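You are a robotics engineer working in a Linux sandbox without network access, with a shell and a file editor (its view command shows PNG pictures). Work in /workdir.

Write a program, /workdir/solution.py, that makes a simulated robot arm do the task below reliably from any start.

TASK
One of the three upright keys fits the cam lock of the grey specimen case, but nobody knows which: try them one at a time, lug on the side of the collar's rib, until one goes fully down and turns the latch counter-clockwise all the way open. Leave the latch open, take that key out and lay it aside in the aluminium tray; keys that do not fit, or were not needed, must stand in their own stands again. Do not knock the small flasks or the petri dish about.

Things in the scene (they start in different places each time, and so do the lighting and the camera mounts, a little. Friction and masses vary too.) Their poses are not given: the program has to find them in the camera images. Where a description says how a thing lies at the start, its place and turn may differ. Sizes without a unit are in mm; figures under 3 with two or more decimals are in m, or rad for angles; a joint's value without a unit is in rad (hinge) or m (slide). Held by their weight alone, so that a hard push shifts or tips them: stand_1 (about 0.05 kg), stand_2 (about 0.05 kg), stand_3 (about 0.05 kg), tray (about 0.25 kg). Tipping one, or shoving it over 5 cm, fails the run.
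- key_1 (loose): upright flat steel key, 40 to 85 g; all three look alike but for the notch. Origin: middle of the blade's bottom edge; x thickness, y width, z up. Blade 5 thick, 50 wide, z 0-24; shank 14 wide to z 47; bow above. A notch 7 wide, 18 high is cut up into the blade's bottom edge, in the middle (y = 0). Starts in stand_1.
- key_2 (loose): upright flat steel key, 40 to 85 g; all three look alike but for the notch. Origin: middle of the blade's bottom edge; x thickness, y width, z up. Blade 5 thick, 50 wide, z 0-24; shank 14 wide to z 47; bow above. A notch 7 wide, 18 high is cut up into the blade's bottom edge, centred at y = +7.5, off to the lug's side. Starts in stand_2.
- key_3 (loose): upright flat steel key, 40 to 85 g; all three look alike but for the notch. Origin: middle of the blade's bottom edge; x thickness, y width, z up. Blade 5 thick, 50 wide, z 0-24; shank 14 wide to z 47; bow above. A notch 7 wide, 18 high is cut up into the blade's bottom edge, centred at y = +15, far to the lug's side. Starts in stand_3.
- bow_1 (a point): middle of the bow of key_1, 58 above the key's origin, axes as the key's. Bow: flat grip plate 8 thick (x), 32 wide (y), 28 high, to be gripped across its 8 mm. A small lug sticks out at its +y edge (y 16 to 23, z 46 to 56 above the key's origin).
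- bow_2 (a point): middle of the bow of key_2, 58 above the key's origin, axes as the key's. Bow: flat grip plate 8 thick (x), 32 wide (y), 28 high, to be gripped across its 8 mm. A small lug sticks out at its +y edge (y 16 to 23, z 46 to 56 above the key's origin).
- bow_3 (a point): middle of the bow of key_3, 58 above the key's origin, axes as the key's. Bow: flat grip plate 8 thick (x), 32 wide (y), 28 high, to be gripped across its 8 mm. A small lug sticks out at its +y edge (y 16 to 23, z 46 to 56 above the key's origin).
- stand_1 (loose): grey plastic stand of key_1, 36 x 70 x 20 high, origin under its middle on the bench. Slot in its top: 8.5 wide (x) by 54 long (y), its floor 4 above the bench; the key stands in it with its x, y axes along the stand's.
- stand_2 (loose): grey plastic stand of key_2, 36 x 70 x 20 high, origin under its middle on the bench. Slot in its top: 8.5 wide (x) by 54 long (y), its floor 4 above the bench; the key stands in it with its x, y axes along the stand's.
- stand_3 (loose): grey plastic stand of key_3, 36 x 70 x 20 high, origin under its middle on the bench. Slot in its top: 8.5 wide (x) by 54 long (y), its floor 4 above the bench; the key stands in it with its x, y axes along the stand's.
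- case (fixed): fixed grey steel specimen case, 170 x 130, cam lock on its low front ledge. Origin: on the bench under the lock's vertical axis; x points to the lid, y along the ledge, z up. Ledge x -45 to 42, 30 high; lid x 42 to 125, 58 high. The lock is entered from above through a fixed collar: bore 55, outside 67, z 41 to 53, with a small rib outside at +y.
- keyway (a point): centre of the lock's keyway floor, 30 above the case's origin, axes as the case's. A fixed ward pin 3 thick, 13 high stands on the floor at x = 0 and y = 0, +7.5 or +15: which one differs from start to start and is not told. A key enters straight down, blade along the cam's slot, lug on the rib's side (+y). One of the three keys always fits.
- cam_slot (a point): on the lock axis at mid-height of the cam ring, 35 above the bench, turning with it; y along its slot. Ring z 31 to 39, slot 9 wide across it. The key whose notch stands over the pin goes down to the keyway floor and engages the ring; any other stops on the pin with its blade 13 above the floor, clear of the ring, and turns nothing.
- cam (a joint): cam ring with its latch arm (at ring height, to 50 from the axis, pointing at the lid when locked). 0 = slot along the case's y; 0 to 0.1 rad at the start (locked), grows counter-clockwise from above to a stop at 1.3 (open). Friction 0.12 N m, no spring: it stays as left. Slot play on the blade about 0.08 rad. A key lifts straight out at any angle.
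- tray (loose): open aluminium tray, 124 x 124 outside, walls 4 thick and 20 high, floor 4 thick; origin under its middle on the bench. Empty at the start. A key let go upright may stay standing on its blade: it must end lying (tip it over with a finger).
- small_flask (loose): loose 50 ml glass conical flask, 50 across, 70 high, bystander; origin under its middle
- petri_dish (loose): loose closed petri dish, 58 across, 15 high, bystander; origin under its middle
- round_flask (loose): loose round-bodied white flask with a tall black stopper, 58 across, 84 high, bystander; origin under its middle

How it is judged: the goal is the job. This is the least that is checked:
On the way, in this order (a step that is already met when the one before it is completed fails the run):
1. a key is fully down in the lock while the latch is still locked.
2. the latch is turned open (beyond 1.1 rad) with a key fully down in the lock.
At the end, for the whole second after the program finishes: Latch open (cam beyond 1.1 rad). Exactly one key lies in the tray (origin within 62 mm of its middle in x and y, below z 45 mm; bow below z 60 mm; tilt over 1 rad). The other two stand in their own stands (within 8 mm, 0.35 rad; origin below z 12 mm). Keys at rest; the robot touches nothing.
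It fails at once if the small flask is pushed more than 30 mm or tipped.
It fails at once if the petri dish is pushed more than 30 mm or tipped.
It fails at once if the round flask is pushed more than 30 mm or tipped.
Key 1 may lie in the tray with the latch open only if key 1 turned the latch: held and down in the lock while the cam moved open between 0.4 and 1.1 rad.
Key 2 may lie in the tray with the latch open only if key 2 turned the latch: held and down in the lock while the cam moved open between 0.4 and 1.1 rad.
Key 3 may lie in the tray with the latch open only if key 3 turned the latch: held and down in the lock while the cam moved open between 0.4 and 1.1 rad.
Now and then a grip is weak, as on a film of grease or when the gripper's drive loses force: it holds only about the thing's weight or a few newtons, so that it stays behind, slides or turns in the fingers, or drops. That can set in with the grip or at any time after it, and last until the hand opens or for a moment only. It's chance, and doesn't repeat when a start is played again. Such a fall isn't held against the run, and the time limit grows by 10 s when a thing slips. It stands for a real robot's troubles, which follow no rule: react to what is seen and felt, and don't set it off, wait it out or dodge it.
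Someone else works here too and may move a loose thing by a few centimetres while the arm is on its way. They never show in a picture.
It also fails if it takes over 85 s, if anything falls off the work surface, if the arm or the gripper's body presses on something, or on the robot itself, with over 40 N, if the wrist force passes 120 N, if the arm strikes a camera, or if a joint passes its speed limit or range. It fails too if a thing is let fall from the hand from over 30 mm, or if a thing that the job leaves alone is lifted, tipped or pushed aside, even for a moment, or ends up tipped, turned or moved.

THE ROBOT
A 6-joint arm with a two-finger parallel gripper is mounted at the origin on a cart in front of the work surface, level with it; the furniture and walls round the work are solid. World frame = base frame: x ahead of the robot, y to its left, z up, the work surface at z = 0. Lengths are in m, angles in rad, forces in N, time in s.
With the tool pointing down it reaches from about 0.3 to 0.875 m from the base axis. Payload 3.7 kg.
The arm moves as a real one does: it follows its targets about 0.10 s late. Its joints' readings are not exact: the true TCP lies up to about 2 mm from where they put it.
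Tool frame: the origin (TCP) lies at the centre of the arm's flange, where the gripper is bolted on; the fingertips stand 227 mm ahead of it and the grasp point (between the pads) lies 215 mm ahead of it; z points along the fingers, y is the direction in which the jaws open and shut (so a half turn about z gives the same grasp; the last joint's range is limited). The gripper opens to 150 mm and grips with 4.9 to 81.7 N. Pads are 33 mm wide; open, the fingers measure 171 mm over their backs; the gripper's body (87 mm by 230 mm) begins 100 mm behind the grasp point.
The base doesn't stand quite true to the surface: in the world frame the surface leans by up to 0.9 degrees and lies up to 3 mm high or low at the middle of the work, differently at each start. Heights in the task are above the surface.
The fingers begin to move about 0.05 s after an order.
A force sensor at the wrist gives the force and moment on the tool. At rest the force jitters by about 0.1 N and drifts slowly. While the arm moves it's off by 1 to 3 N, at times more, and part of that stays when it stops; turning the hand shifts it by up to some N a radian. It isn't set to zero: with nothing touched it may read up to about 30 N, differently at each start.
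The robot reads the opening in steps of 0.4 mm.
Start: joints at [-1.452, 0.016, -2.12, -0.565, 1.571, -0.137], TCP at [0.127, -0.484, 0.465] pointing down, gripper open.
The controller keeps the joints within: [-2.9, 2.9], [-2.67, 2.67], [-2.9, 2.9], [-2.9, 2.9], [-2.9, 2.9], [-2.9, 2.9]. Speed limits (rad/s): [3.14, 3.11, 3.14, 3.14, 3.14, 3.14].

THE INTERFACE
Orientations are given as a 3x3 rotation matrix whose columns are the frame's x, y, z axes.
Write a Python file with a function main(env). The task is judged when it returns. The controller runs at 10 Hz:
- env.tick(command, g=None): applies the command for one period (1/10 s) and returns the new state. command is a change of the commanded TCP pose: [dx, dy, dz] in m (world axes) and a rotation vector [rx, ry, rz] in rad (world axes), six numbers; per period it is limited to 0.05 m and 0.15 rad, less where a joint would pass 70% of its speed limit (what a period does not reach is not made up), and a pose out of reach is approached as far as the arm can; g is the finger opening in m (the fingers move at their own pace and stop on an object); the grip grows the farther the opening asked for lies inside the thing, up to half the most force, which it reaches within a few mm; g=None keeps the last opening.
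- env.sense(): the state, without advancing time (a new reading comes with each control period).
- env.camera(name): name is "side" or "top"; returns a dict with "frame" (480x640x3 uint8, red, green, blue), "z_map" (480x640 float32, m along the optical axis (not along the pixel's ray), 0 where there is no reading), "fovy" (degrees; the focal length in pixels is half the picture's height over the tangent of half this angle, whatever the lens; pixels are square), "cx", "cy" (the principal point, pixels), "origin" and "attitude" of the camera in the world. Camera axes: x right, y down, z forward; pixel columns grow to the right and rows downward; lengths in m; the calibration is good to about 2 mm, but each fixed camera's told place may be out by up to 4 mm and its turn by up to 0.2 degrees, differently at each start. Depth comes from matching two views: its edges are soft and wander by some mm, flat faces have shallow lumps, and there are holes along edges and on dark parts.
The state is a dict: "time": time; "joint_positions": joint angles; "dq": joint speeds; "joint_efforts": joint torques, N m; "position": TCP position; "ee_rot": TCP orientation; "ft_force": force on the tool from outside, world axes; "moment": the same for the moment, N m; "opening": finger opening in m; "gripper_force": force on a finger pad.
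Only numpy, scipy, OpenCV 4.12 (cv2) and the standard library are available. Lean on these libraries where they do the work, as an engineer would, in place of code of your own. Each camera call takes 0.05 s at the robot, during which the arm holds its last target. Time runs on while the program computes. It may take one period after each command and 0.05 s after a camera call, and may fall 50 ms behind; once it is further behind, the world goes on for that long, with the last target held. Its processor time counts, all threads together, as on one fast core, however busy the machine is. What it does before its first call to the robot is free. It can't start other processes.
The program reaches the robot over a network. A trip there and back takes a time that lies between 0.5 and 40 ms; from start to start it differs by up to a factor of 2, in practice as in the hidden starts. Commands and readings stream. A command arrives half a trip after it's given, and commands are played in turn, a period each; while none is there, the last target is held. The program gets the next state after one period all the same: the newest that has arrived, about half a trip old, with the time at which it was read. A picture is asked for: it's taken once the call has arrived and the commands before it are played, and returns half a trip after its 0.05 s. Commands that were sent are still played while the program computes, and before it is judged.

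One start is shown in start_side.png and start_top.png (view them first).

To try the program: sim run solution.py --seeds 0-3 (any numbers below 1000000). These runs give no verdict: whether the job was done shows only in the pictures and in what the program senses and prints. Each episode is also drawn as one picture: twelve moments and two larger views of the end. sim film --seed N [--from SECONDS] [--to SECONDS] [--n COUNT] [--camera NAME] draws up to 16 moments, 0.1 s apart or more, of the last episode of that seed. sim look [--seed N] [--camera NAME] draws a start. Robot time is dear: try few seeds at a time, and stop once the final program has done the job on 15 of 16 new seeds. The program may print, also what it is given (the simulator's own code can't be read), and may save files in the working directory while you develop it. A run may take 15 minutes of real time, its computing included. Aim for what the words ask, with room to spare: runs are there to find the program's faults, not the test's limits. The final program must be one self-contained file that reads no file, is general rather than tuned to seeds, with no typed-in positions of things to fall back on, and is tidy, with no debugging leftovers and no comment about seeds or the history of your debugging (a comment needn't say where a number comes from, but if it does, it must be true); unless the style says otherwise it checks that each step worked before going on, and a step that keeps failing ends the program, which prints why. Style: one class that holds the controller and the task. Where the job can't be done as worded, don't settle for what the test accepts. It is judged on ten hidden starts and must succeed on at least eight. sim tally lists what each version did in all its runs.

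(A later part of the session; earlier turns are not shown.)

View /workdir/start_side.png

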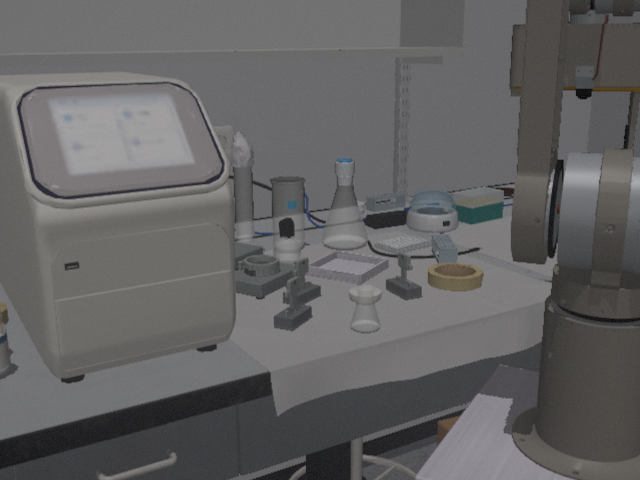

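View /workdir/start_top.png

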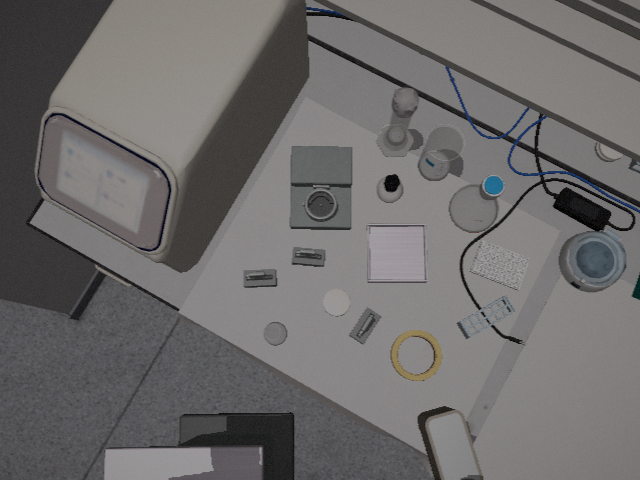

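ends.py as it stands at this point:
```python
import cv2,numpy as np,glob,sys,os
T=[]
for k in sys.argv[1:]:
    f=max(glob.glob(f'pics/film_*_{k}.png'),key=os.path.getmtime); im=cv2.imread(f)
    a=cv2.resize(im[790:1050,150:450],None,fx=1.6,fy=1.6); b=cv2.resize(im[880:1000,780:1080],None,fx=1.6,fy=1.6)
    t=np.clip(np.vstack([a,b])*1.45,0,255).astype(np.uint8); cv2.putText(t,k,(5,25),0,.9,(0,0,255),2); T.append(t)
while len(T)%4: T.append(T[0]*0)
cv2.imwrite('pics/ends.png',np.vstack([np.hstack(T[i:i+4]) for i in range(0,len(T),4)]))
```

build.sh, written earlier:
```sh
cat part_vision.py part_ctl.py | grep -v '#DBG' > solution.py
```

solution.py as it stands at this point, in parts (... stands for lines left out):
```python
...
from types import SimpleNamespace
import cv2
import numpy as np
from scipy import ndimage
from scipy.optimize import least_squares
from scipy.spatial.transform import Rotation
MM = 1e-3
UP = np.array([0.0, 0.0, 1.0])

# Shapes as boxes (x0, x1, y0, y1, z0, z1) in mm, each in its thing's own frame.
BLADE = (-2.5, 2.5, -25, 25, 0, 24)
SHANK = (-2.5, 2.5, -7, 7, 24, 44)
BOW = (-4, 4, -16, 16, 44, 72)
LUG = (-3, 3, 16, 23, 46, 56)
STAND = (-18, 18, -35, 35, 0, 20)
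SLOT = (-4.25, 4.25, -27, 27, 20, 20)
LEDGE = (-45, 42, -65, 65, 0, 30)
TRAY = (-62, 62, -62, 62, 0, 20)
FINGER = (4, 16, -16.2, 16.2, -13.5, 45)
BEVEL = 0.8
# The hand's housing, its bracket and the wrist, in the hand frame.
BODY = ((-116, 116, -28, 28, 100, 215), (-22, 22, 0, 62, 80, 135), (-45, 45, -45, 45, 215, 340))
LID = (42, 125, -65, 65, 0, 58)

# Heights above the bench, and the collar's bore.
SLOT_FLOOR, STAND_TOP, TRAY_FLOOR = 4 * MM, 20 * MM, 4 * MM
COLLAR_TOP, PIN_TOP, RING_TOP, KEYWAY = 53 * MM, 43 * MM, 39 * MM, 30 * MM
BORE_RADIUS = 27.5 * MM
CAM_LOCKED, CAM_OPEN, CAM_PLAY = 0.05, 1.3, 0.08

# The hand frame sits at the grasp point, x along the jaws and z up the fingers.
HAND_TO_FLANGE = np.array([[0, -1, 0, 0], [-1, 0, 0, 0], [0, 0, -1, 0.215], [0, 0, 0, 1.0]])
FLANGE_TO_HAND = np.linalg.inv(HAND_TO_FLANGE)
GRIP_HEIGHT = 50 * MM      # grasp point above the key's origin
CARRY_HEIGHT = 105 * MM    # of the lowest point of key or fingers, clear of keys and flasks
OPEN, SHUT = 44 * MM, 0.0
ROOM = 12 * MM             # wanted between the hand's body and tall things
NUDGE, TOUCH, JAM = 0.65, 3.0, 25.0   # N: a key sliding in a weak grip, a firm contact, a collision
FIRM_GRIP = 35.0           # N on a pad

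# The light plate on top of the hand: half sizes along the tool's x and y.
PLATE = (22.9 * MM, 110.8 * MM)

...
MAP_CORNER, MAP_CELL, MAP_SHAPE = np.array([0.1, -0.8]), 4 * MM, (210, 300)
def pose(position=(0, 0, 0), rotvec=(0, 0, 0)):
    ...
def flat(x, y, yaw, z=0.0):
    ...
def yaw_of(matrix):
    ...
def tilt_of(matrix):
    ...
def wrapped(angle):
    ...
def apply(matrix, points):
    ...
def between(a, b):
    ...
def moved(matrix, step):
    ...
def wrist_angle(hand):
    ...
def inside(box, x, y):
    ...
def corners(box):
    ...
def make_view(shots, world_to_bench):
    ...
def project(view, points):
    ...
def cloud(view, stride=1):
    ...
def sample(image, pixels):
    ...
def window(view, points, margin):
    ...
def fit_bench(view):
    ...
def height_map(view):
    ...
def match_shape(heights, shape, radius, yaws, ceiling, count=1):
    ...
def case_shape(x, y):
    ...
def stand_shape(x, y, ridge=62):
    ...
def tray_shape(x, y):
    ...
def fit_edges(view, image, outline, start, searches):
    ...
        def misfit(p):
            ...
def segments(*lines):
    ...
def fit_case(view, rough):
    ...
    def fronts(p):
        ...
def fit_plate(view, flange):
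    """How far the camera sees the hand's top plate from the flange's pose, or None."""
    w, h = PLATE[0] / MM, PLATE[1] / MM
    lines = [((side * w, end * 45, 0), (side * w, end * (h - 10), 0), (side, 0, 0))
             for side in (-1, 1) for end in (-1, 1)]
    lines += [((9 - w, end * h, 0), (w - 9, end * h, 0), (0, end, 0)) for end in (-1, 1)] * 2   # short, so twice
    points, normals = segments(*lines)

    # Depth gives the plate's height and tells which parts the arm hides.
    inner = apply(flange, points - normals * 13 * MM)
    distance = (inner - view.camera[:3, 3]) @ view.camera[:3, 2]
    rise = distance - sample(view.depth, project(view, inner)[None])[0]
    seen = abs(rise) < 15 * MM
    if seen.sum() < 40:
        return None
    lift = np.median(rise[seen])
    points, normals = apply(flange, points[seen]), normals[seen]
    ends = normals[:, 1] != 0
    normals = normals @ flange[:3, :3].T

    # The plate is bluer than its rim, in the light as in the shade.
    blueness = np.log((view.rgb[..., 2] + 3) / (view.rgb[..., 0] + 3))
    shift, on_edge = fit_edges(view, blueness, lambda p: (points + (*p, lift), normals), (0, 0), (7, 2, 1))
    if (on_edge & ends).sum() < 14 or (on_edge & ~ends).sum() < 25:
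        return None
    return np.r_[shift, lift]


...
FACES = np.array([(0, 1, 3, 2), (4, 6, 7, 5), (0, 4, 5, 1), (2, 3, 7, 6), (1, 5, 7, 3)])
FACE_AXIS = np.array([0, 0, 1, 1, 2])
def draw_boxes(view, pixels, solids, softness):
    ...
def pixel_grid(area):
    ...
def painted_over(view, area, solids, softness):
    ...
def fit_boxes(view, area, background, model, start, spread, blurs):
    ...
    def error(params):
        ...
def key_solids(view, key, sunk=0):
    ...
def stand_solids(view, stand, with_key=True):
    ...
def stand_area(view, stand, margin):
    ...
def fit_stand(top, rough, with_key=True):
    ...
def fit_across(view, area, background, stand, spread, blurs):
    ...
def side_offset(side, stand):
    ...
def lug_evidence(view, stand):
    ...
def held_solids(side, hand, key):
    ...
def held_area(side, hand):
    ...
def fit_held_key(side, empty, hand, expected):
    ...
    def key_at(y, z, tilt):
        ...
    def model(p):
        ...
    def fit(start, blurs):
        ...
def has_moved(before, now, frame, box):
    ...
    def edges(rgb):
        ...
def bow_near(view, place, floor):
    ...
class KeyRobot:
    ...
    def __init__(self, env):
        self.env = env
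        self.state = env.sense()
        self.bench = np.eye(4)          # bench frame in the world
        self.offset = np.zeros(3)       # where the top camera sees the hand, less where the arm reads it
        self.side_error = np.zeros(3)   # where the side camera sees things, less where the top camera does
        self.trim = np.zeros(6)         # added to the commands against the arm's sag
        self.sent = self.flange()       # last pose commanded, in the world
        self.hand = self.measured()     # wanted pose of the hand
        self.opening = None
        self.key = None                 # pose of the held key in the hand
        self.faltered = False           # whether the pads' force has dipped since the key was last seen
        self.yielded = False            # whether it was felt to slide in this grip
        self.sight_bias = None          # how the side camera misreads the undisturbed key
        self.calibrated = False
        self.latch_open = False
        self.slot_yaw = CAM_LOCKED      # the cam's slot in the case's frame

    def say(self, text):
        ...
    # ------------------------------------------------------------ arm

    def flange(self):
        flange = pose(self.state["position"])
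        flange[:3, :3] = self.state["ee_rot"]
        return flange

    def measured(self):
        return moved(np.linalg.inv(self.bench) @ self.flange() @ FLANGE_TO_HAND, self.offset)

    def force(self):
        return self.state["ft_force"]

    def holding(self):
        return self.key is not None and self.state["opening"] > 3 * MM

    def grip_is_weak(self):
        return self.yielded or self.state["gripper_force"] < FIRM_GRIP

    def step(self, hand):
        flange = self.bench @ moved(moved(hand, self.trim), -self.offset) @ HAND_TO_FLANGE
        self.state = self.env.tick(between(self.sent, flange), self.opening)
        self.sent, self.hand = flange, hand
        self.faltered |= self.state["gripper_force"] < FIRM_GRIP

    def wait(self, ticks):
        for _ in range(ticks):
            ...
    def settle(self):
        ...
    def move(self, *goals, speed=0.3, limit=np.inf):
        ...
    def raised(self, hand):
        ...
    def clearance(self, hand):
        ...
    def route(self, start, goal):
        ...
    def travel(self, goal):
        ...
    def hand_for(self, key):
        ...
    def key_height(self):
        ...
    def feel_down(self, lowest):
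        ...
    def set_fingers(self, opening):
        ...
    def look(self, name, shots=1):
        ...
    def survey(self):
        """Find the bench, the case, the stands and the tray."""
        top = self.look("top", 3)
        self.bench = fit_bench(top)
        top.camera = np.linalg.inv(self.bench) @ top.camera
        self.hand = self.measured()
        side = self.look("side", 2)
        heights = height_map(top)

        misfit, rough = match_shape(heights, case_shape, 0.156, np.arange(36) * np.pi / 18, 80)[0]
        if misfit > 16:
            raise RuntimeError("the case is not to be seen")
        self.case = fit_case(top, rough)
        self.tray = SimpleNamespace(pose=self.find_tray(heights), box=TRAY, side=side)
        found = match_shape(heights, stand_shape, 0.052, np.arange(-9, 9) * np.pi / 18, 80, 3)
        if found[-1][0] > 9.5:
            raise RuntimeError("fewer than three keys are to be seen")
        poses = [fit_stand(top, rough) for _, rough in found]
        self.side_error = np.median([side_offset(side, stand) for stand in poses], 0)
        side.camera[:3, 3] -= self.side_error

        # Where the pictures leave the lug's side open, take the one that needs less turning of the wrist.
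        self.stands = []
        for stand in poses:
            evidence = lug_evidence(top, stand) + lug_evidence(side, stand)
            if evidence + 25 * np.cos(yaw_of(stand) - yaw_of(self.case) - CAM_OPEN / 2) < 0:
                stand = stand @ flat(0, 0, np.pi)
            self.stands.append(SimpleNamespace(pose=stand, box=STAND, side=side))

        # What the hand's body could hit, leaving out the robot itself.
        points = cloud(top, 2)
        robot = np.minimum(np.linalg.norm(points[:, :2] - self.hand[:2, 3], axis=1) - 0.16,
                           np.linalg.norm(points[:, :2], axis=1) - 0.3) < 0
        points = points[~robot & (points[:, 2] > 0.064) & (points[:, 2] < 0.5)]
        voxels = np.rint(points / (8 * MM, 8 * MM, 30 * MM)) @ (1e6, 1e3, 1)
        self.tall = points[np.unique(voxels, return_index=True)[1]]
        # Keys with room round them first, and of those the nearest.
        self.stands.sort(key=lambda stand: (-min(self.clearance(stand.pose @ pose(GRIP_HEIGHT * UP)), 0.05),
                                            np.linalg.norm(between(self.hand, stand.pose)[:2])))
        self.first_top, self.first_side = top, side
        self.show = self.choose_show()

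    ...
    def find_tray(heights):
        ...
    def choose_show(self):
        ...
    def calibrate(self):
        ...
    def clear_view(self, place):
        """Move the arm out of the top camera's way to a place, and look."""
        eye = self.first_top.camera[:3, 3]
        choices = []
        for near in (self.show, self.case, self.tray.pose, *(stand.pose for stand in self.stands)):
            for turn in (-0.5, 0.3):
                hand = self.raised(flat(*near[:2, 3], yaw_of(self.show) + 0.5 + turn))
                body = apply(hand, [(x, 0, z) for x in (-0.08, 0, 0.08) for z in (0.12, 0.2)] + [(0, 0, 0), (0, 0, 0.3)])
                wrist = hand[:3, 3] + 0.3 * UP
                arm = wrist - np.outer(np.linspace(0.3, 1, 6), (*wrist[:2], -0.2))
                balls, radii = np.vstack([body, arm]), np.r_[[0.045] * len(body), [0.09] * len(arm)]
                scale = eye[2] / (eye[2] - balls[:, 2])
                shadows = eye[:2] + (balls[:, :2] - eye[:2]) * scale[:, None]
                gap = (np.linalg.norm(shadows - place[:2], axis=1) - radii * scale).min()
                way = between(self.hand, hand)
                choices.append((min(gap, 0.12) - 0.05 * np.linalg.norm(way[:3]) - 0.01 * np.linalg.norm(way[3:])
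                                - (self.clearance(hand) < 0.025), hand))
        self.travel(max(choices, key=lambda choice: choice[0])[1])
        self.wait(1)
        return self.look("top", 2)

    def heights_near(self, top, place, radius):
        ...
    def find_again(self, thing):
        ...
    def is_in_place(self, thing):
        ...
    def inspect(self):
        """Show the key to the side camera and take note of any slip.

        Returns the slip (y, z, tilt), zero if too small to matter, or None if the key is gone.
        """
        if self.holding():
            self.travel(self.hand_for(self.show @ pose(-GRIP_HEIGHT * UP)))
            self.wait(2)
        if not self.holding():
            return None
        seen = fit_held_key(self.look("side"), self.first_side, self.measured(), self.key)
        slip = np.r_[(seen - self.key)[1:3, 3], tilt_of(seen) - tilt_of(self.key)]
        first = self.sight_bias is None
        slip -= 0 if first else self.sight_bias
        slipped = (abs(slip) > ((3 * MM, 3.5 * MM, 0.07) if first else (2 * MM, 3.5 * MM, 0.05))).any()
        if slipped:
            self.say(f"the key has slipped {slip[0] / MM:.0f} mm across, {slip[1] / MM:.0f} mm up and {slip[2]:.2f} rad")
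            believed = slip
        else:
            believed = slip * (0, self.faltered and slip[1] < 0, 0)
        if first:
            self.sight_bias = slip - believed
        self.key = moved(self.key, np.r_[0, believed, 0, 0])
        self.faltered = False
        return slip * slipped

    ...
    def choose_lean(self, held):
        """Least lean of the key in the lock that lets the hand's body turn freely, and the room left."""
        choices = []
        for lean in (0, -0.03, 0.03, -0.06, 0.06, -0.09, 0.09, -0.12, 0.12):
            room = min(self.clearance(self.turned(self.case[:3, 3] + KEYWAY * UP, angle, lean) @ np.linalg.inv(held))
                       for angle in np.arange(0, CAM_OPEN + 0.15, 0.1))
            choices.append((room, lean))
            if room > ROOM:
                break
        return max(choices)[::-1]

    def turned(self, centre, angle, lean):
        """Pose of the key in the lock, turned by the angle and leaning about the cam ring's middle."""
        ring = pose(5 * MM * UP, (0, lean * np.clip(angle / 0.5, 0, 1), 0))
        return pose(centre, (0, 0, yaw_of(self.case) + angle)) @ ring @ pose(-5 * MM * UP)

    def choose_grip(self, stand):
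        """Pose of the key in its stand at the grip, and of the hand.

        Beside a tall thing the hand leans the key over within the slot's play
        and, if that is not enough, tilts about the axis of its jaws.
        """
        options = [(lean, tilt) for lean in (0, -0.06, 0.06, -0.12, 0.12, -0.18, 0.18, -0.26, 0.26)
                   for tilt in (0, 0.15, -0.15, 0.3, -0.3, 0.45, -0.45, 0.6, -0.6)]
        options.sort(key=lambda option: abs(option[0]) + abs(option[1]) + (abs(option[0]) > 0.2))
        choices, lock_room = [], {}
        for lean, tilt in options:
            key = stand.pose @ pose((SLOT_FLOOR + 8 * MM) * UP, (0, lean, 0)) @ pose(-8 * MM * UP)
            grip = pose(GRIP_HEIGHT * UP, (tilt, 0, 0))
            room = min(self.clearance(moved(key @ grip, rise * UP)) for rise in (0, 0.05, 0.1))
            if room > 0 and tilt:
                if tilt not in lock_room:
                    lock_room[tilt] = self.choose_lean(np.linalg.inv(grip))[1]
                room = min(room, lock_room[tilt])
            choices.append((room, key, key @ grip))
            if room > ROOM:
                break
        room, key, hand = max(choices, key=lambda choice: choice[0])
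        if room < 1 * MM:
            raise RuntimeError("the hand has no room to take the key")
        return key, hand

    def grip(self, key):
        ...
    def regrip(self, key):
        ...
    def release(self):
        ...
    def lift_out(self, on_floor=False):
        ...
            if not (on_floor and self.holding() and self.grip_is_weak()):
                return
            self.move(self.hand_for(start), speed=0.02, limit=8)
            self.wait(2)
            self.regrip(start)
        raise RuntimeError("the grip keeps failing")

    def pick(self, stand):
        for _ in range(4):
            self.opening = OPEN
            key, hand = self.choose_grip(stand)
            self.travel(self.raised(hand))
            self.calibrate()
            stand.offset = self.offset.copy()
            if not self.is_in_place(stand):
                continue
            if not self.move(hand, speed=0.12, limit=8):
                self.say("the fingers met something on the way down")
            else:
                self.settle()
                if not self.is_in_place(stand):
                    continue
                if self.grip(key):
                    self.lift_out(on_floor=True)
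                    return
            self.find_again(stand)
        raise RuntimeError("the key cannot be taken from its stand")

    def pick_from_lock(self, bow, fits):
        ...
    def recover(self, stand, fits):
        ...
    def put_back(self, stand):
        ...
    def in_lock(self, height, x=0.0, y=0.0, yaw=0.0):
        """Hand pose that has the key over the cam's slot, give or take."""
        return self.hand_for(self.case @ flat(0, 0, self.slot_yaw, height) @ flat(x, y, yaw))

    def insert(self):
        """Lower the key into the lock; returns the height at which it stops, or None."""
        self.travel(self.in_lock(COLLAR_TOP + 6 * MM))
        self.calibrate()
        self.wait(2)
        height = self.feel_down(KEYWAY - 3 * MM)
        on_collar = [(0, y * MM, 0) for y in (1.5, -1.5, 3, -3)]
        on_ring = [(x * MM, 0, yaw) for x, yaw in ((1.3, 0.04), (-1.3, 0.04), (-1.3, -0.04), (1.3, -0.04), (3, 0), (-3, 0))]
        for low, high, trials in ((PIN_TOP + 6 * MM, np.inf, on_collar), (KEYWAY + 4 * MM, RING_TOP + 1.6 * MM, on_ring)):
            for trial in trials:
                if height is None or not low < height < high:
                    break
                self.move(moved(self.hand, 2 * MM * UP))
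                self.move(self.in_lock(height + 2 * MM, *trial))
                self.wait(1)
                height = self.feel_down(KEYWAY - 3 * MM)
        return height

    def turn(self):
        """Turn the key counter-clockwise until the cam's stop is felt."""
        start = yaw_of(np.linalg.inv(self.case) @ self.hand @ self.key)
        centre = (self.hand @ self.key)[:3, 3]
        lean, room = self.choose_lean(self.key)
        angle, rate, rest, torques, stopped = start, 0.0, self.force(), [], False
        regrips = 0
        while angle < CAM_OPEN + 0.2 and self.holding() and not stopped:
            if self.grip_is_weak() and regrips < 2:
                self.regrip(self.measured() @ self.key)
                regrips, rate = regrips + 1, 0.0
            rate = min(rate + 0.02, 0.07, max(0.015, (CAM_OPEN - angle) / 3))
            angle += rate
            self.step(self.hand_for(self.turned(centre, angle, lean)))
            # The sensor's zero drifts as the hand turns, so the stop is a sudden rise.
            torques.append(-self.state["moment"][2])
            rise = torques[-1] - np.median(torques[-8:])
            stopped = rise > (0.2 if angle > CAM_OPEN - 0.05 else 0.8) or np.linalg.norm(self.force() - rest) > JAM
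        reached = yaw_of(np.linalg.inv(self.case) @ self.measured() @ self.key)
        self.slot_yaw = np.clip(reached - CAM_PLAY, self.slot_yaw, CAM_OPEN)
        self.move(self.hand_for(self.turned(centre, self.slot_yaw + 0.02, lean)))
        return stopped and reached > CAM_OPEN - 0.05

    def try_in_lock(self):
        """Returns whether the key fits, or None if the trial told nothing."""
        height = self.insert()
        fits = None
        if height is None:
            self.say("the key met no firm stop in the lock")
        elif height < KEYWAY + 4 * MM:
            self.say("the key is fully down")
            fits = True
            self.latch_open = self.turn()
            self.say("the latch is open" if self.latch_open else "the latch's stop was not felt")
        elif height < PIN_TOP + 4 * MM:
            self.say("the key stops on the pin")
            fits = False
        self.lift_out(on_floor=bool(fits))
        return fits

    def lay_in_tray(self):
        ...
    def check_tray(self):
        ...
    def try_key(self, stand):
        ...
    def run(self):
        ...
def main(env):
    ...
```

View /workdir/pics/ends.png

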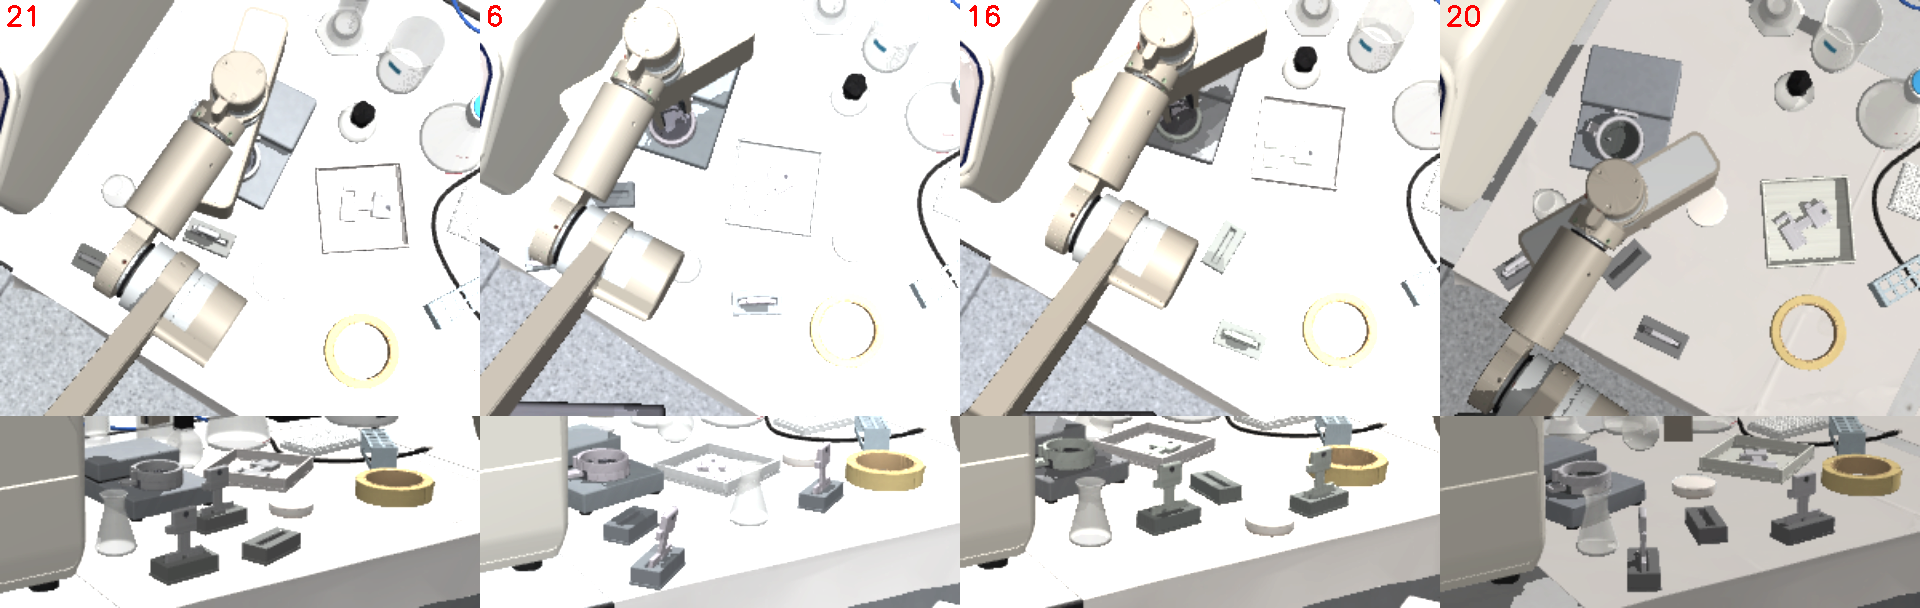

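```bash
cd /workdir; python3 - <<'E'
s=open('part_vision.py').read()
def rep(a,b):
    global s
    assert a in s,a
    s=s.replace(a,b)
rep("LID = (42, 125, -65, 65, 0, 58)\n","")
rep("BEVEL = 0.8\n","")
rep("TRAY = (-62","LID = (42, 125, -65, 65, 0, 58)\nTRAY = (-62")
rep("STAND = (-18","BEVEL = 0.8    # round the key's top faces\nSTAND = (-18")
rep("FINGER = (4, 16, -16.2, 16.2, -13.5, 45)\n# The hand's housing, its bracket and the wrist, in the hand frame.\n","# In the hand frame: a finger shut on a bow; the housing, its bracket and the wrist.\nFINGER = (4, 16, -16.2, 16.2, -13.5, 45)\n")
rep("# Heights above the bench, and the collar's bore.","# Heights above the bench, the collar's bore and the cam's angles.")
rep("    lines += [((9 - w, end * h, 0), (w - 9, end * h, 0), (0, end, 0)) for end in (-1, 1)] * 2   # short, so twice\n","    # The ends are short, so they count twice.\n    lines += [((9 - w, end * h, 0), (w - 9, end * h, 0), (0, end, 0)) for end in (-1, 1)] * 2\n")
open('part_vision.py','w').write(s)
s=open('part_ctl.py').read()
rep("""                body = apply(hand, [(x, 0, z) for x in (-0.08, 0, 0.08) for z in (0.12, 0.2)] + [(0, 0, 0), (0, 0, 0.3)])
""","""                body = apply(hand, centres)
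""")
rep("""        eye = self.first_top.camera[:3, 3]
""","""        eye = self.first_top.camera[:3, 3]
        # Hand and forearm are taken as balls, and each pose is judged by their shadows from the camera.
        centres = [(x, 0, z) for x in (-0.08, 0, 0.08) for z in (0.12, 0.2)] + [(0, 0, 0), (0, 0, 0.3)]
""")
rep("""            self.say(f"the key has slipped {slip[0] / MM:.0f} mm across, {slip[1] / MM:.0f} mm up and {slip[2]:.2f} rad")
""","""            self.say(f"the key has slipped {slip[0] / MM:.0f} mm across, {slip[1] / MM:.0f} mm up "
                     f"and {slip[2]:.2f} rad")
""")
rep("""        first = self.sight_bias is None
""","""        if self.faltered:
            self.say("the grip has been weak on the way")
        first = self.sight_bias is None
""")
rep("""            believed = slip * (0,""","""            # A small drop is within the camera's error, and believed only after a weak spell.
            believed = slip * (0,""")
i=s.index("        on_collar = ["); j=s.index("            for trial in trials")
s=s[:i]+'''
        # If it lands on the collar or on the cam ring, try again a little aside (x, y in mm, yaw).
        on_collar = [(0, y, 0) for y in (1.5, -1.5, 3, -3)]
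        on_ring = [(1.3, 0, 0.04), (-1.3, 0, 0.04), (-1.3, 0, -0.04), (1.3, 0, -0.04), (3, 0, 0), (-3, 0, 0)]
        for low, high, trials in ((PIN_TOP + 5 * MM, np.inf, on_collar),
                                  (KEYWAY + 4 * MM, RING_TOP + 1.6 * MM, on_ring)):
'''+s[j:]
rep("                self.move(moved(self.hand, 2 * MM * UP))\n","                self.say(f\"the key has landed {height / MM:.0f} mm above the bench: trying beside it\")\n                self.move(moved(self.hand, 2 * MM * UP))\n")
rep("flat(0, 0, self.slot_yaw, height) @ flat(x, y, yaw))","flat(0, 0, self.slot_yaw, height) @ flat(x * MM, y * MM, yaw))")
rep("over the cam's slot, give or take.","over the cam's slot, or aside by x, y (mm) and yaw.")
rep('''        elif height < PIN_TOP + 4 * MM:
            self.say("the key stops on the pin")
            fits = False
''','''        elif height < PIN_TOP + 5 * MM:
            self.say(f"the key stops {(height - KEYWAY) / MM:.0f} mm above the keyway floor: it does not fit")
            fits = False
        else:
            self.say("the key does not get past the collar")
''')
rep("""            choices.append((room, lean))
            if room > ROOM:""","""            choices.append((room, lean))
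            if room > 0.7 * ROOM:""")
rep("                room = min(room, lock_room[tilt])","                room = min(room, lock_room[tilt] / 0.7)")
rep("/ 0.7)","+ ROOM - LOCK_ROOM)")
rep("0.7 * ROOM","LOCK_ROOM")
rep("        lean, room = self.choose_lean(self.key)\n        print('   lean', lean, round(room*1e3)) #DBG\n","        lean, _ = self.choose_lean(self.key)\n")
rep("""        angle, rate, rest, torques, stopped = start, 0.0, self.force(), [], False
        regrips = 0
""","""        rate, rest, torques, regrips, stopped = 0.0, self.force(), [], 0, False
""")
rep("        start = yaw_of(np.linalg.inv(self.case) @ self.hand @ self.key)","        angle = yaw_of(np.linalg.inv(self.case) @ self.hand @ self.key)")
rep("leans the key over within the slot's play\n        and, if that is not enough, tilts about the axis of its jaws.","leans the key over in its slot, tilts\n        about the axis of its jaws, or both, by as little as gives it room.")
rep("    def pick(self, stand):\n","    def pick(self, stand):\n        \"\"\"Take the key out of its stand.\"\"\"\n")
rep("    def step(self, hand):\n","    def step(self, hand):\n        \"\"\"One control period towards a pose of the hand.\"\"\"\n")
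rep("    def measured(self):\n","    def measured(self):\n        \"\"\"Pose of the hand by the arm's readings, as the top camera would see it.\"\"\"\n")
rep("        self.calibrated = False\n","""        self.case = self.tray = self.stands = None
        self.tall = None                # points of the things that the hand's body could hit
        self.show = None                # hand pose at which the side camera checks the key
        self.first_top = self.first_side = None
        self.calibrated = False
""")
rep("        # What the hand's body could hit, leaving out the robot itself.","        # Obstacles, leaving out the robot itself.")
rep("        # Keys with room","\n        # Keys with room")
open('part_ctl.py','w').write(s)
s=open('part_vision.py').read()
rep("ROOM = 12 * MM             # wanted between the hand's body and tall things","ROOM, LOCK_ROOM = 12 * MM, 8 * MM     # wanted between the hand's body and tall things")
open('part_vision.py','w').write(s)
E
sh build.sh; awk 'length>120' solution.py; grep -n "print\|note" solution.py; sed -n 358,720p solution.py
```

```bash
cd /workdir; sim run solution.py --seeds 100-107 | tee fin1.txt | grep -v -e drawn -e printed: -e trying\ key; python3 ends.py 100 101 102 103 104 105 106 107
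```

View /workdir/pics/ends.png

```text
545:        print(f"{self.state['time']:5.1f} s  {text}")
837:        """Show the key to the side camera and take note of any slip.


def fit_boxes(view, area, background, model, start, spread, blurs):
    """Fit a model made of boxes, with free face colours, to a part of the picture.

    spread says how far each parameter is likely to lie from its start. The fit
    takes reweighted Gauss-Newton steps at each of the blurs in turn. Returns
    the parameters and a robust sum of the colour errors left.
    """
    pixels = pixel_grid(area)
    start, spread = np.array(start, float), np.array(spread, float)
    scale = 0.06 * view.rgb[area].mean()

    def error(params):
        cover = draw_boxes(view, pixels, model(params), np.hypot(1.3, 3 * blur))
        wanted, cover = colours - cover[-1][:, None] * behind, cover[:-1]
        weighted = cover * weights
        palette = np.linalg.solve(weighted @ cover.T + 1e-3 * np.eye(len(cover)), weighted @ wanted)
        return (wanted - cover.T @ palette) / scale

    params, weights = start.copy(), np.ones(len(pixels), np.float32)
    for blur in blurs:
        colours, behind = (ndimage.gaussian_filter(image, (blur, blur, 0)).reshape(-1, 3)
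                           for image in (view.rgb[area], background))
        for _ in range(3 if blur else 10):
            residual = error(params)
            slopes = np.array([(error(params + nudge) - residual).ravel() * 50 for nudge in np.diag(spread / 50)])
            weights = 1 / (1 + (residual ** 2).mean(1) / 3)
            weighted = slopes * np.repeat(weights, 3) / 10
            step = 1.7 * spread * np.linalg.solve(weighted @ slopes.T + 1.7 * np.eye(len(params)),
                                                  weighted @ residual.ravel() + (params - start) / spread)
            params -= step
            if abs(step / spread).max() < 0.015:
                break
    return params, np.log1p((error(params) ** 2).mean(1) / 3).sum()


def key_solids(view, key, sunk=0):
    """The key's boxes from back to front; its lowest `sunk` mm are left out."""
    lug_in_front = apply(np.linalg.inv(key), view.camera[:3, 3])[1] > 16 * MM
    head = (BOW, LUG) if lug_in_front else (LUG, BOW)
    solids = []
    for box in (BLADE[:4] + (sunk, BLADE[5]), SHANK, *head):
        x0, x1, y0, y1, _, top = box
        solids.append((key, box, 0))
        if box is not SHANK:
            solids.append((key, (x0 + BEVEL, x1 - BEVEL, y0 + BEVEL, y1 - BEVEL, top, top), 1))
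    return solids


def stand_solids(view, stand, with_key=True):
    solids = [(stand, STAND, 4), (stand, SLOT, 5)]
    if with_key:
        solids += key_solids(view, stand @ pose(SLOT_FLOOR * UP), (STAND_TOP - SLOT_FLOOR) / MM)
    return solids


def stand_area(view, stand, margin):
    return window(view, apply(stand, np.vstack([corners(STAND), corners(BOW) + SLOT_FLOOR * UP])), margin)


def fit_stand(top, rough, with_key=True):
    """Pose of a stand, but for a half turn."""
    area = stand_area(top, rough, 4)
    background = painted_over(top, area, stand_solids(top, rough, with_key), 7)
    fits = [fit_boxes(top, area, background, lambda p: stand_solids(top, flat(*p), with_key),
                      (*rough[:2, 3], yaw_of(rough)), (5 * MM, 5 * MM, 0.15), blurs)
            for blurs in ((1.5, 0.7, 0), (0.7, 0))]
    return flat(*min(fits, key=lambda fit: fit[1])[0])


def fit_across(view, area, background, stand, spread, blurs):
    """Shift of a stand across the line of sight that best fits the picture, and the misfit."""
    across = view.camera[:3, :2]
    params, misfit = fit_boxes(view, area, background, lambda p: stand_solids(view, moved(stand, across @ p)),
                               (0, 0), (spread, spread), blurs)
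    return across @ params, misfit


def side_offset(side, stand):
    """How far from its pose the side camera sees a stand."""
    shift = np.zeros(3)
    for softness, blurs in ((11, (2.5, 1.2)), (5, (0.7, 0))):
        near = moved(stand, shift)
        area = stand_area(side, near, 8)
        background = painted_over(side, area, stand_solids(side, near), softness)
        shift += fit_across(side, area, background, near, 5 * MM, blurs)[0]
    return shift


def lug_evidence(view, stand):
    """Positive if the view shows the lug on the stand's +y side, negative if on the other."""
    choices = stand, stand @ flat(0, 0, np.pi)
    area = window(view, apply(stand, corners((-4, 4, -25, 25, 34, 76))), 4)
    background = painted_over(view, area, [s for choice in choices for s in stand_solids(view, choice)], 3)
    misfits = [fit_across(view, area, background, choice, 2 * MM, (0.7, 0))[1] for choice in choices]
    return misfits[1] - misfits[0]


def held_solids(side, hand, key):
    """The fingers and the key between them, from back to front."""
    far = hand if apply(np.linalg.inv(hand), side.camera[:3, 3])[0] < 0 else hand @ flat(0, 0, np.pi)
    return [(far, FINGER, 4), *key_solids(side, hand @ key), (far @ flat(0, 0, np.pi), FINGER, 4)]


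def held_area(side, hand):
    return window(side, apply(hand, corners((0, 0, -60, 60, -95, 20))), 0)


def fit_held_key(side, empty, hand, expected):
    """Pose of the key in the hand; `empty` is the side view without the hand."""
    area = held_area(side, hand)
    background = empty.rgb[area]

    def key_at(y, z, tilt):
        return pose((0, y, z), (tilt, 0, 0))

    def model(p):
        return held_solids(side, moved(hand, side.camera[:3, :2] @ p[3:]), key_at(*p[:3]))

    def fit(start, blurs):
        return fit_boxes(side, area, background, model, start, (4 * MM, 4 * MM, 0.1, 2 * MM, 2 * MM), blurs)

    fits = [fit((*expected[1:3, 3], tilt_of(expected), 0, 0), (1.5, 0.7, 0))]

    # The key may also have slid or swung far: start again from the best of a coarse grid.
    grid = [(0.058 * np.sin(tilt), z * MM - 0.058 * np.cos(tilt), tilt, *fits[0][0][3:])
            for z in range(-16, 28, 6) for tilt in np.arange(-0.8, 0.9, 0.2)]
    pixels = pixel_grid(area)[::3]
    change = np.minimum(abs(np.log((side.rgb[area] + 5) / (background + 5))).mean(2), 0.2).ravel()[::3] - 0.08
    overlap = [(1 - draw_boxes(side, pixels, [(hand @ key_at(*p[:3]), box, 0) for box in (BLADE, SHANK)], 2)[-1])
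               @ change for p in grid]
    start = np.array(grid[int(np.argmax(overlap))])
    if (abs(start - fits[0][0])[:3] > (7 * MM, 5 * MM, 0.15)).any():
        fits.append(fit(start, (1.5, 0.7, 0)))
    return key_at(*min(fits, key=lambda fit: fit[1])[0][:3])


def has_moved(before, now, frame, box):
    """Whether a thing's edges have left their place between two views of one camera."""
    points = apply(frame, corners(box))
    patch, search = window(before, points, 2), window(before, points, 30)

    def edges(rgb):
        grey = np.log(rgb.mean(2) + 5)
        return np.clip(np.dstack([cv2.Sobel(grey, -1, 1, 0), cv2.Sobel(grey, -1, 0, 1)]), -1, 1)

    score = cv2.matchTemplate(edges(now.rgb[search]), edges(before.rgb[patch]), cv2.TM_CCORR_NORMED)
    home = np.array([patch[0].start - search[0].start, patch[1].start - search[1].start])
    best = np.unravel_index(score.argmax(), score.shape)
    return score.max() < 0.4 or abs(best - home).max() > 1


def bow_near(view, place, floor):
    """Middle of what stands as high as a key's bow over a place, or None."""
    points = cloud(view)
    near = np.linalg.norm(points[:, :2] - place[:2, 3], axis=1) < 30 * MM
    bow = points[near & (points[:, 2] > floor + 38 * MM) & (points[:, 2] < floor + 95 * MM)]
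    return bow.mean(0) if len(bow) >= 12 else None


class KeyRobot:
    """The arm's controller and the task."""

    def __init__(self, env):
        self.env = env
        self.state = env.sense()
        self.bench = np.eye(4)          # bench frame in the world
        self.offset = np.zeros(3)       # where the top camera sees the hand, less where the arm reads it
        self.side_error = np.zeros(3)   # where the side camera sees things, less where the top camera does
        self.trim = np.zeros(6)         # added to the commands against the arm's sag
        self.sent = self.flange()       # last pose commanded, in the world
        self.hand = self.measured()     # wanted pose of the hand
        self.opening = None
        self.key = None                 # pose of the held key in the hand
        self.faltered = False           # whether the pads' force has dipped since the key was last seen
        self.yielded = False            # whether it was felt to slide in this grip
        self.sight_bias = None          # how the side camera misreads the undisturbed key
        self.case = self.tray = self.stands = None
        self.tall = None                # points of the things that the hand's body could hit
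        self.show = None                # hand pose at which the side camera checks the key
        self.first_top = self.first_side = None
        self.calibrated = False
        self.latch_open = False
        self.slot_yaw = CAM_LOCKED      # the cam's slot in the case's frame

    def say(self, text):
        print(f"{self.state['time']:5.1f} s  {text}")

    # ------------------------------------------------------------ arm

    def flange(self):
        flange = pose(self.state["position"])
        flange[:3, :3] = self.state["ee_rot"]
        return flange

    def measured(self):
        """Pose of the hand by the arm's readings, as the top camera would see it."""
        return moved(np.linalg.inv(self.bench) @ self.flange() @ FLANGE_TO_HAND, self.offset)

    def force(self):
        return self.state["ft_force"]

    def holding(self):
        return self.key is not None and self.state["opening"] > 3 * MM

    def grip_is_weak(self):
        return self.yielded or self.state["gripper_force"] < FIRM_GRIP

    def step(self, hand):
        """One control period towards a pose of the hand."""
        flange = self.bench @ moved(moved(hand, self.trim), -self.offset) @ HAND_TO_FLANGE
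        self.state = self.env.tick(between(self.sent, flange), self.opening)
        self.sent, self.hand = flange, hand
        self.faltered |= self.state["gripper_force"] < FIRM_GRIP

    def wait(self, ticks):
        for _ in range(ticks):
            self.step(self.hand)

    def settle(self):
        """Come to rest and take out what is left of the tracking error."""
        self.wait(2)
        for _ in range(6):
            error = between(self.measured(), self.hand)
            self.trim += 0.4 * error
            self.wait(1)
            if abs(error[:3]).max() < 0.5 * MM and abs(error[3:]).max() < 0.004:
                break

    def move(self, *goals, speed=0.3, limit=np.inf):
        """Go through the goals with rounded corners; False if the force passed the limit."""
        start, rest = self.hand, self.force()
        legs = np.array([between(a, b) for a, b in zip((start, *goals), goals)])
        times = 0.25 + np.hypot(np.linalg.norm(legs[:, :3], axis=1) / speed,
                                np.linalg.norm(legs[:, 3:], axis=1) / 0.95)
        if self.holding() and self.grip_is_weak():
            times *= 1.3
        begins = np.r_[0, np.cumsum(times[:-1] - 0.35 * np.minimum(times[:-1], times[1:]))]
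        for tick in range(int(np.ceil(10 * (begins[-1] + times[-1])))):
            shares = (1 - np.cos(np.pi * np.clip((0.1 * (tick + 1) - begins) / times, 0, 1))) / 2
            hand = start
            for leg, share in zip(legs, shares):
                hand = moved(hand, leg * share)
            self.step(hand)
            if np.linalg.norm(self.force() - rest) > limit:
                self.step(moved(self.measured(), 2 * MM * UP))
                return False
        return True

    def raised(self, hand):
        """The same pose at carrying height."""
        lowest = hand[2, 3] - 20 * MM if self.key is None else apply(hand @ self.key, corners(BLADE))[:, 2].min()
        return moved(hand, (CARRY_HEIGHT - lowest) * UP)

    def clearance(self, hand):
        """Distance from the hand's body to the nearest tall thing, negative if they overlap."""
        near = self.tall[np.linalg.norm(self.tall[:, :2] - hand[:2, 3], axis=1) < 0.25]
        local, rounding, least = apply(np.linalg.inv(hand), near), 10 * MM, 0.1
        for box in BODY:
            low, high = np.reshape(box, (3, 2)).T * MM
            gaps = np.maximum(low - local, local - high) + rounding
            distance = np.linalg.norm(np.maximum(gaps, 0), axis=1) + np.minimum(gaps.max(1), 0) - rounding
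            least = distance.min(initial=least)
        return least

    def route(self, start, goal):
        """Waypoints from start to goal that keep the hand's body off tall things."""
        swing = wrist_angle(goal) - wrist_angle(start)
        if abs(swing) > 2.8:    # in two halves, lest the wrist go round the way of its limit
            half = flat(*self.show[:2, 3], yaw_of(start) - swing / 2, goal[2, 3])
            return self.route(start, half) + self.route(half, goal)
        wanted = min(2 * ROOM, self.clearance(start), self.clearance(goal)) - 2 * MM
        away = [r * np.array([np.cos(a), np.sin(a), 0]) for r in (0.04, 0.08) for a in np.arange(6) * np.pi / 3]
        routes = [[goal]] + [[moved(end, shift), goal] for shift in away for end in (goal, start)]
        routes += [[moved(start, shift), moved(goal, shift), goal] for shift in away]
        for route in routes:
            if all(self.clearance(moved(a, between(a, b) * share)) > wanted
                   for a, b in zip([start] + route, route) for share in np.linspace(1, 0, 12, endpoint=False)):
                return route
        raise RuntimeError("there is no free way for the hand")

    def travel(self, goal):
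        """Up to carrying height, across and down to the goal."""
        up, over = self.raised(self.hand), self.raised(goal)
        goals = [up] if self.hand[2, 3] < up[2, 3] - 5 * MM else []
        goals += self.route(up if goals else self.hand, over)
        if abs(goal[2, 3] - over[2, 3]) > 1 * MM:
            goals.append(goal)
        if not self.move(*goals, limit=JAM):
            raise RuntimeError("the hand ran into something")

    def hand_for(self, key):
        return key @ np.linalg.inv(self.key)

    def key_height(self):
        return (self.measured() @ self.key)[2, 3]

    def feel_down(self, lowest):
        """Lower the key until it touches; its height then, or None if nothing is felt above `lowest`.

        In a weak grip the force stays small and the key slides up between the pads instead.
        """
        free, pushes, first = [self.force()[2]] * 3, [], None
        while self.holding() and (pushes or (self.hand @ self.key)[2, 3] > lowest - 1.5 * MM):
            self.trim[:2] += 0.15 * between(self.measured(), self.hand)[:2]
            self.step(moved(self.hand, (-0.5 if pushes else -1.2) * MM * UP))
            height, push = self.key_height(), self.force()[2] - np.median(free[-12:])
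            first = first if pushes else height
            pushes.append(push)
            if push > TOUCH:
                first = min(first, height + 1 * MM)
            elif np.mean(pushes) < NUDGE or max(pushes[-2:]) < NUDGE / 2:
                free.append(self.force()[2])
                pushes = []
                continue
            elif len(pushes) < 7:
                continue
            else:
                self.say("the key gives way in the fingers")
                self.yielded = True
                self.key = moved(self.key, self.hand[2, :3] * (first - height))
            self.step(moved(self.hand, (self.measured() - self.hand)[2, 3] * UP + 0.8 * MM * UP))
            return first
        return None

    def set_fingers(self, opening):
        """Open or shut the fingers and wait until they stand still."""
        self.opening = opening
        self.wait(2)
        for _ in range(12):
            before = self.state["opening"]
            self.wait(1)
            if abs(self.state["opening"] - before) < 1 * MM:
                break

    # ------------------------------------------------------------ seeing

    def look(self, name, shots=1):
        view = make_view([self.env.camera(name) for _ in range(shots)], np.linalg.inv(self.bench))
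        self.state = self.env.sense()
        if name == "side":
            view.camera[:3, 3] -= self.side_error
        return view

    def survey(self):
        """Find the bench, the case, the stands and the tray."""
        top = self.look("top", 3)
        self.bench = fit_bench(top)
        top.camera = np.linalg.inv(self.bench) @ top.camera
        self.hand = self.measured()
        side = self.look("side", 2)
        heights = height_map(top)

        misfit, rough = match_shape(heights, case_shape, 0.156, np.arange(36) * np.pi / 18, 80)[0]
        if misfit > 16:
            raise RuntimeError("the case is not to be seen")
        self.case = fit_case(top, rough)
        self.tray = SimpleNamespace(pose=self.find_tray(heights), box=TRAY, side=side)
        found = match_shape(heights, stand_shape, 0.052, np.arange(-9, 9) * np.pi / 18, 80, 3)
        if found[-1][0] > 9.5:
            raise RuntimeError("fewer than three keys are to be seen")
        poses = [fit_stand(top, rough) for _, rough in found]
```

```text
seed 100: ran (28.59 s, 1.42 s of it while the program computed)
  peaks (forces smoothed over 0.04 s; joint_speed as a share of its limit): {'wrist_N': 8.16, 'joint_speed': 0.48}
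     13.7 s  the key is fully down
     17.1 s  the latch is open
     27.2 s  done
seed 101: ran (30.27 s, 0.94 s of it while the program computed)
  peaks (forces smoothed over 0.04 s; joint_speed as a share of its limit): {'wrist_N': 10.27, 'joint_speed': 0.45}
     14.5 s  the key is fully down
     18.0 s  the latch is open
     28.9 s  done
seed 102: ran (45.76 s, 1.42 s of it while the program computed)
  peaks (forces smoothed over 0.04 s; joint_speed as a share of its limit): {'wrist_N': 13.35, 'joint_speed': 0.39}; upsets: ['tray was moved 26 mm at 2.4 s']
     11.5 s  the key stops 12 mm above the keyway floor: it does not fit
     29.9 s  the key is fully down
     33.4 s  the latch is open
     44.5 s  done
seed 103: ran (46.52 s, 1.9 s of it while the program computed)
  peaks (forces smoothed over 0.04 s; joint_speed as a share of its limit): {'wrist_N': 15.94, 'joint_speed': 0.44}; upsets: ['tray was moved 18 mm at 2.8 s']
     12.0 s  the key stops 12 mm above the keyway floor: it does not fit
     30.8 s  the key is fully down
     34.3 s  the latch is open
     45.1 s  done
seed 104: ran (47.17 s, 0.6 s of it while the program computed)
  peaks (forces smoothed over 0.04 s; joint_speed as a share of its limit): {'wrist_N': 11.18, 'joint_speed': 0.46}
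     11.3 s  the key stops 13 mm above the keyway floor: it does not fit
     31.5 s  the key is fully down
     34.9 s  the latch is open
     45.9 s  done
seed 105: ran (48.95 s, 1.46 s of it while the program computed)
  peaks (forces smoothed over 0.04 s; joint_speed as a share of its limit): {'wrist_N': 12.88, 'joint_speed': 0.45}; upsets: ['tray was moved 29 mm at 2.4 s']
     12.0 s  the key stops 12 mm above the keyway floor: it does not fit
     30.6 s  the key is fully down
     34.1 s  the latch is open
     39.3 s  the tray seems to have been moved
     41.0 s  found it 29 mm from where it was
     47.6 s  done
seed 106: ran (28.61 s, 1.19 s of it while the program computed)
  peaks (forces smoothed over 0.04 s; joint_speed as a share of its limit): {'wrist_N': 7.75, 'joint_speed': 0.41}
     13.2 s  the key is fully down
     16.7 s  the latch is open
     27.3 s  done
seed 107: ran (47.26 s, 1.28 s of it while the program computed)
  peaks (forces smoothed over 0.04 s; joint_speed as a share of its limit): {'wrist_N': 14.55, 'joint_speed': 0.46}
     11.9 s  the key stops 13 mm above the keyway floor: it does not fit
     31.4 s  the key is fully down
     34.9 s  the latch is open
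     45.9 s  done
8 run
```

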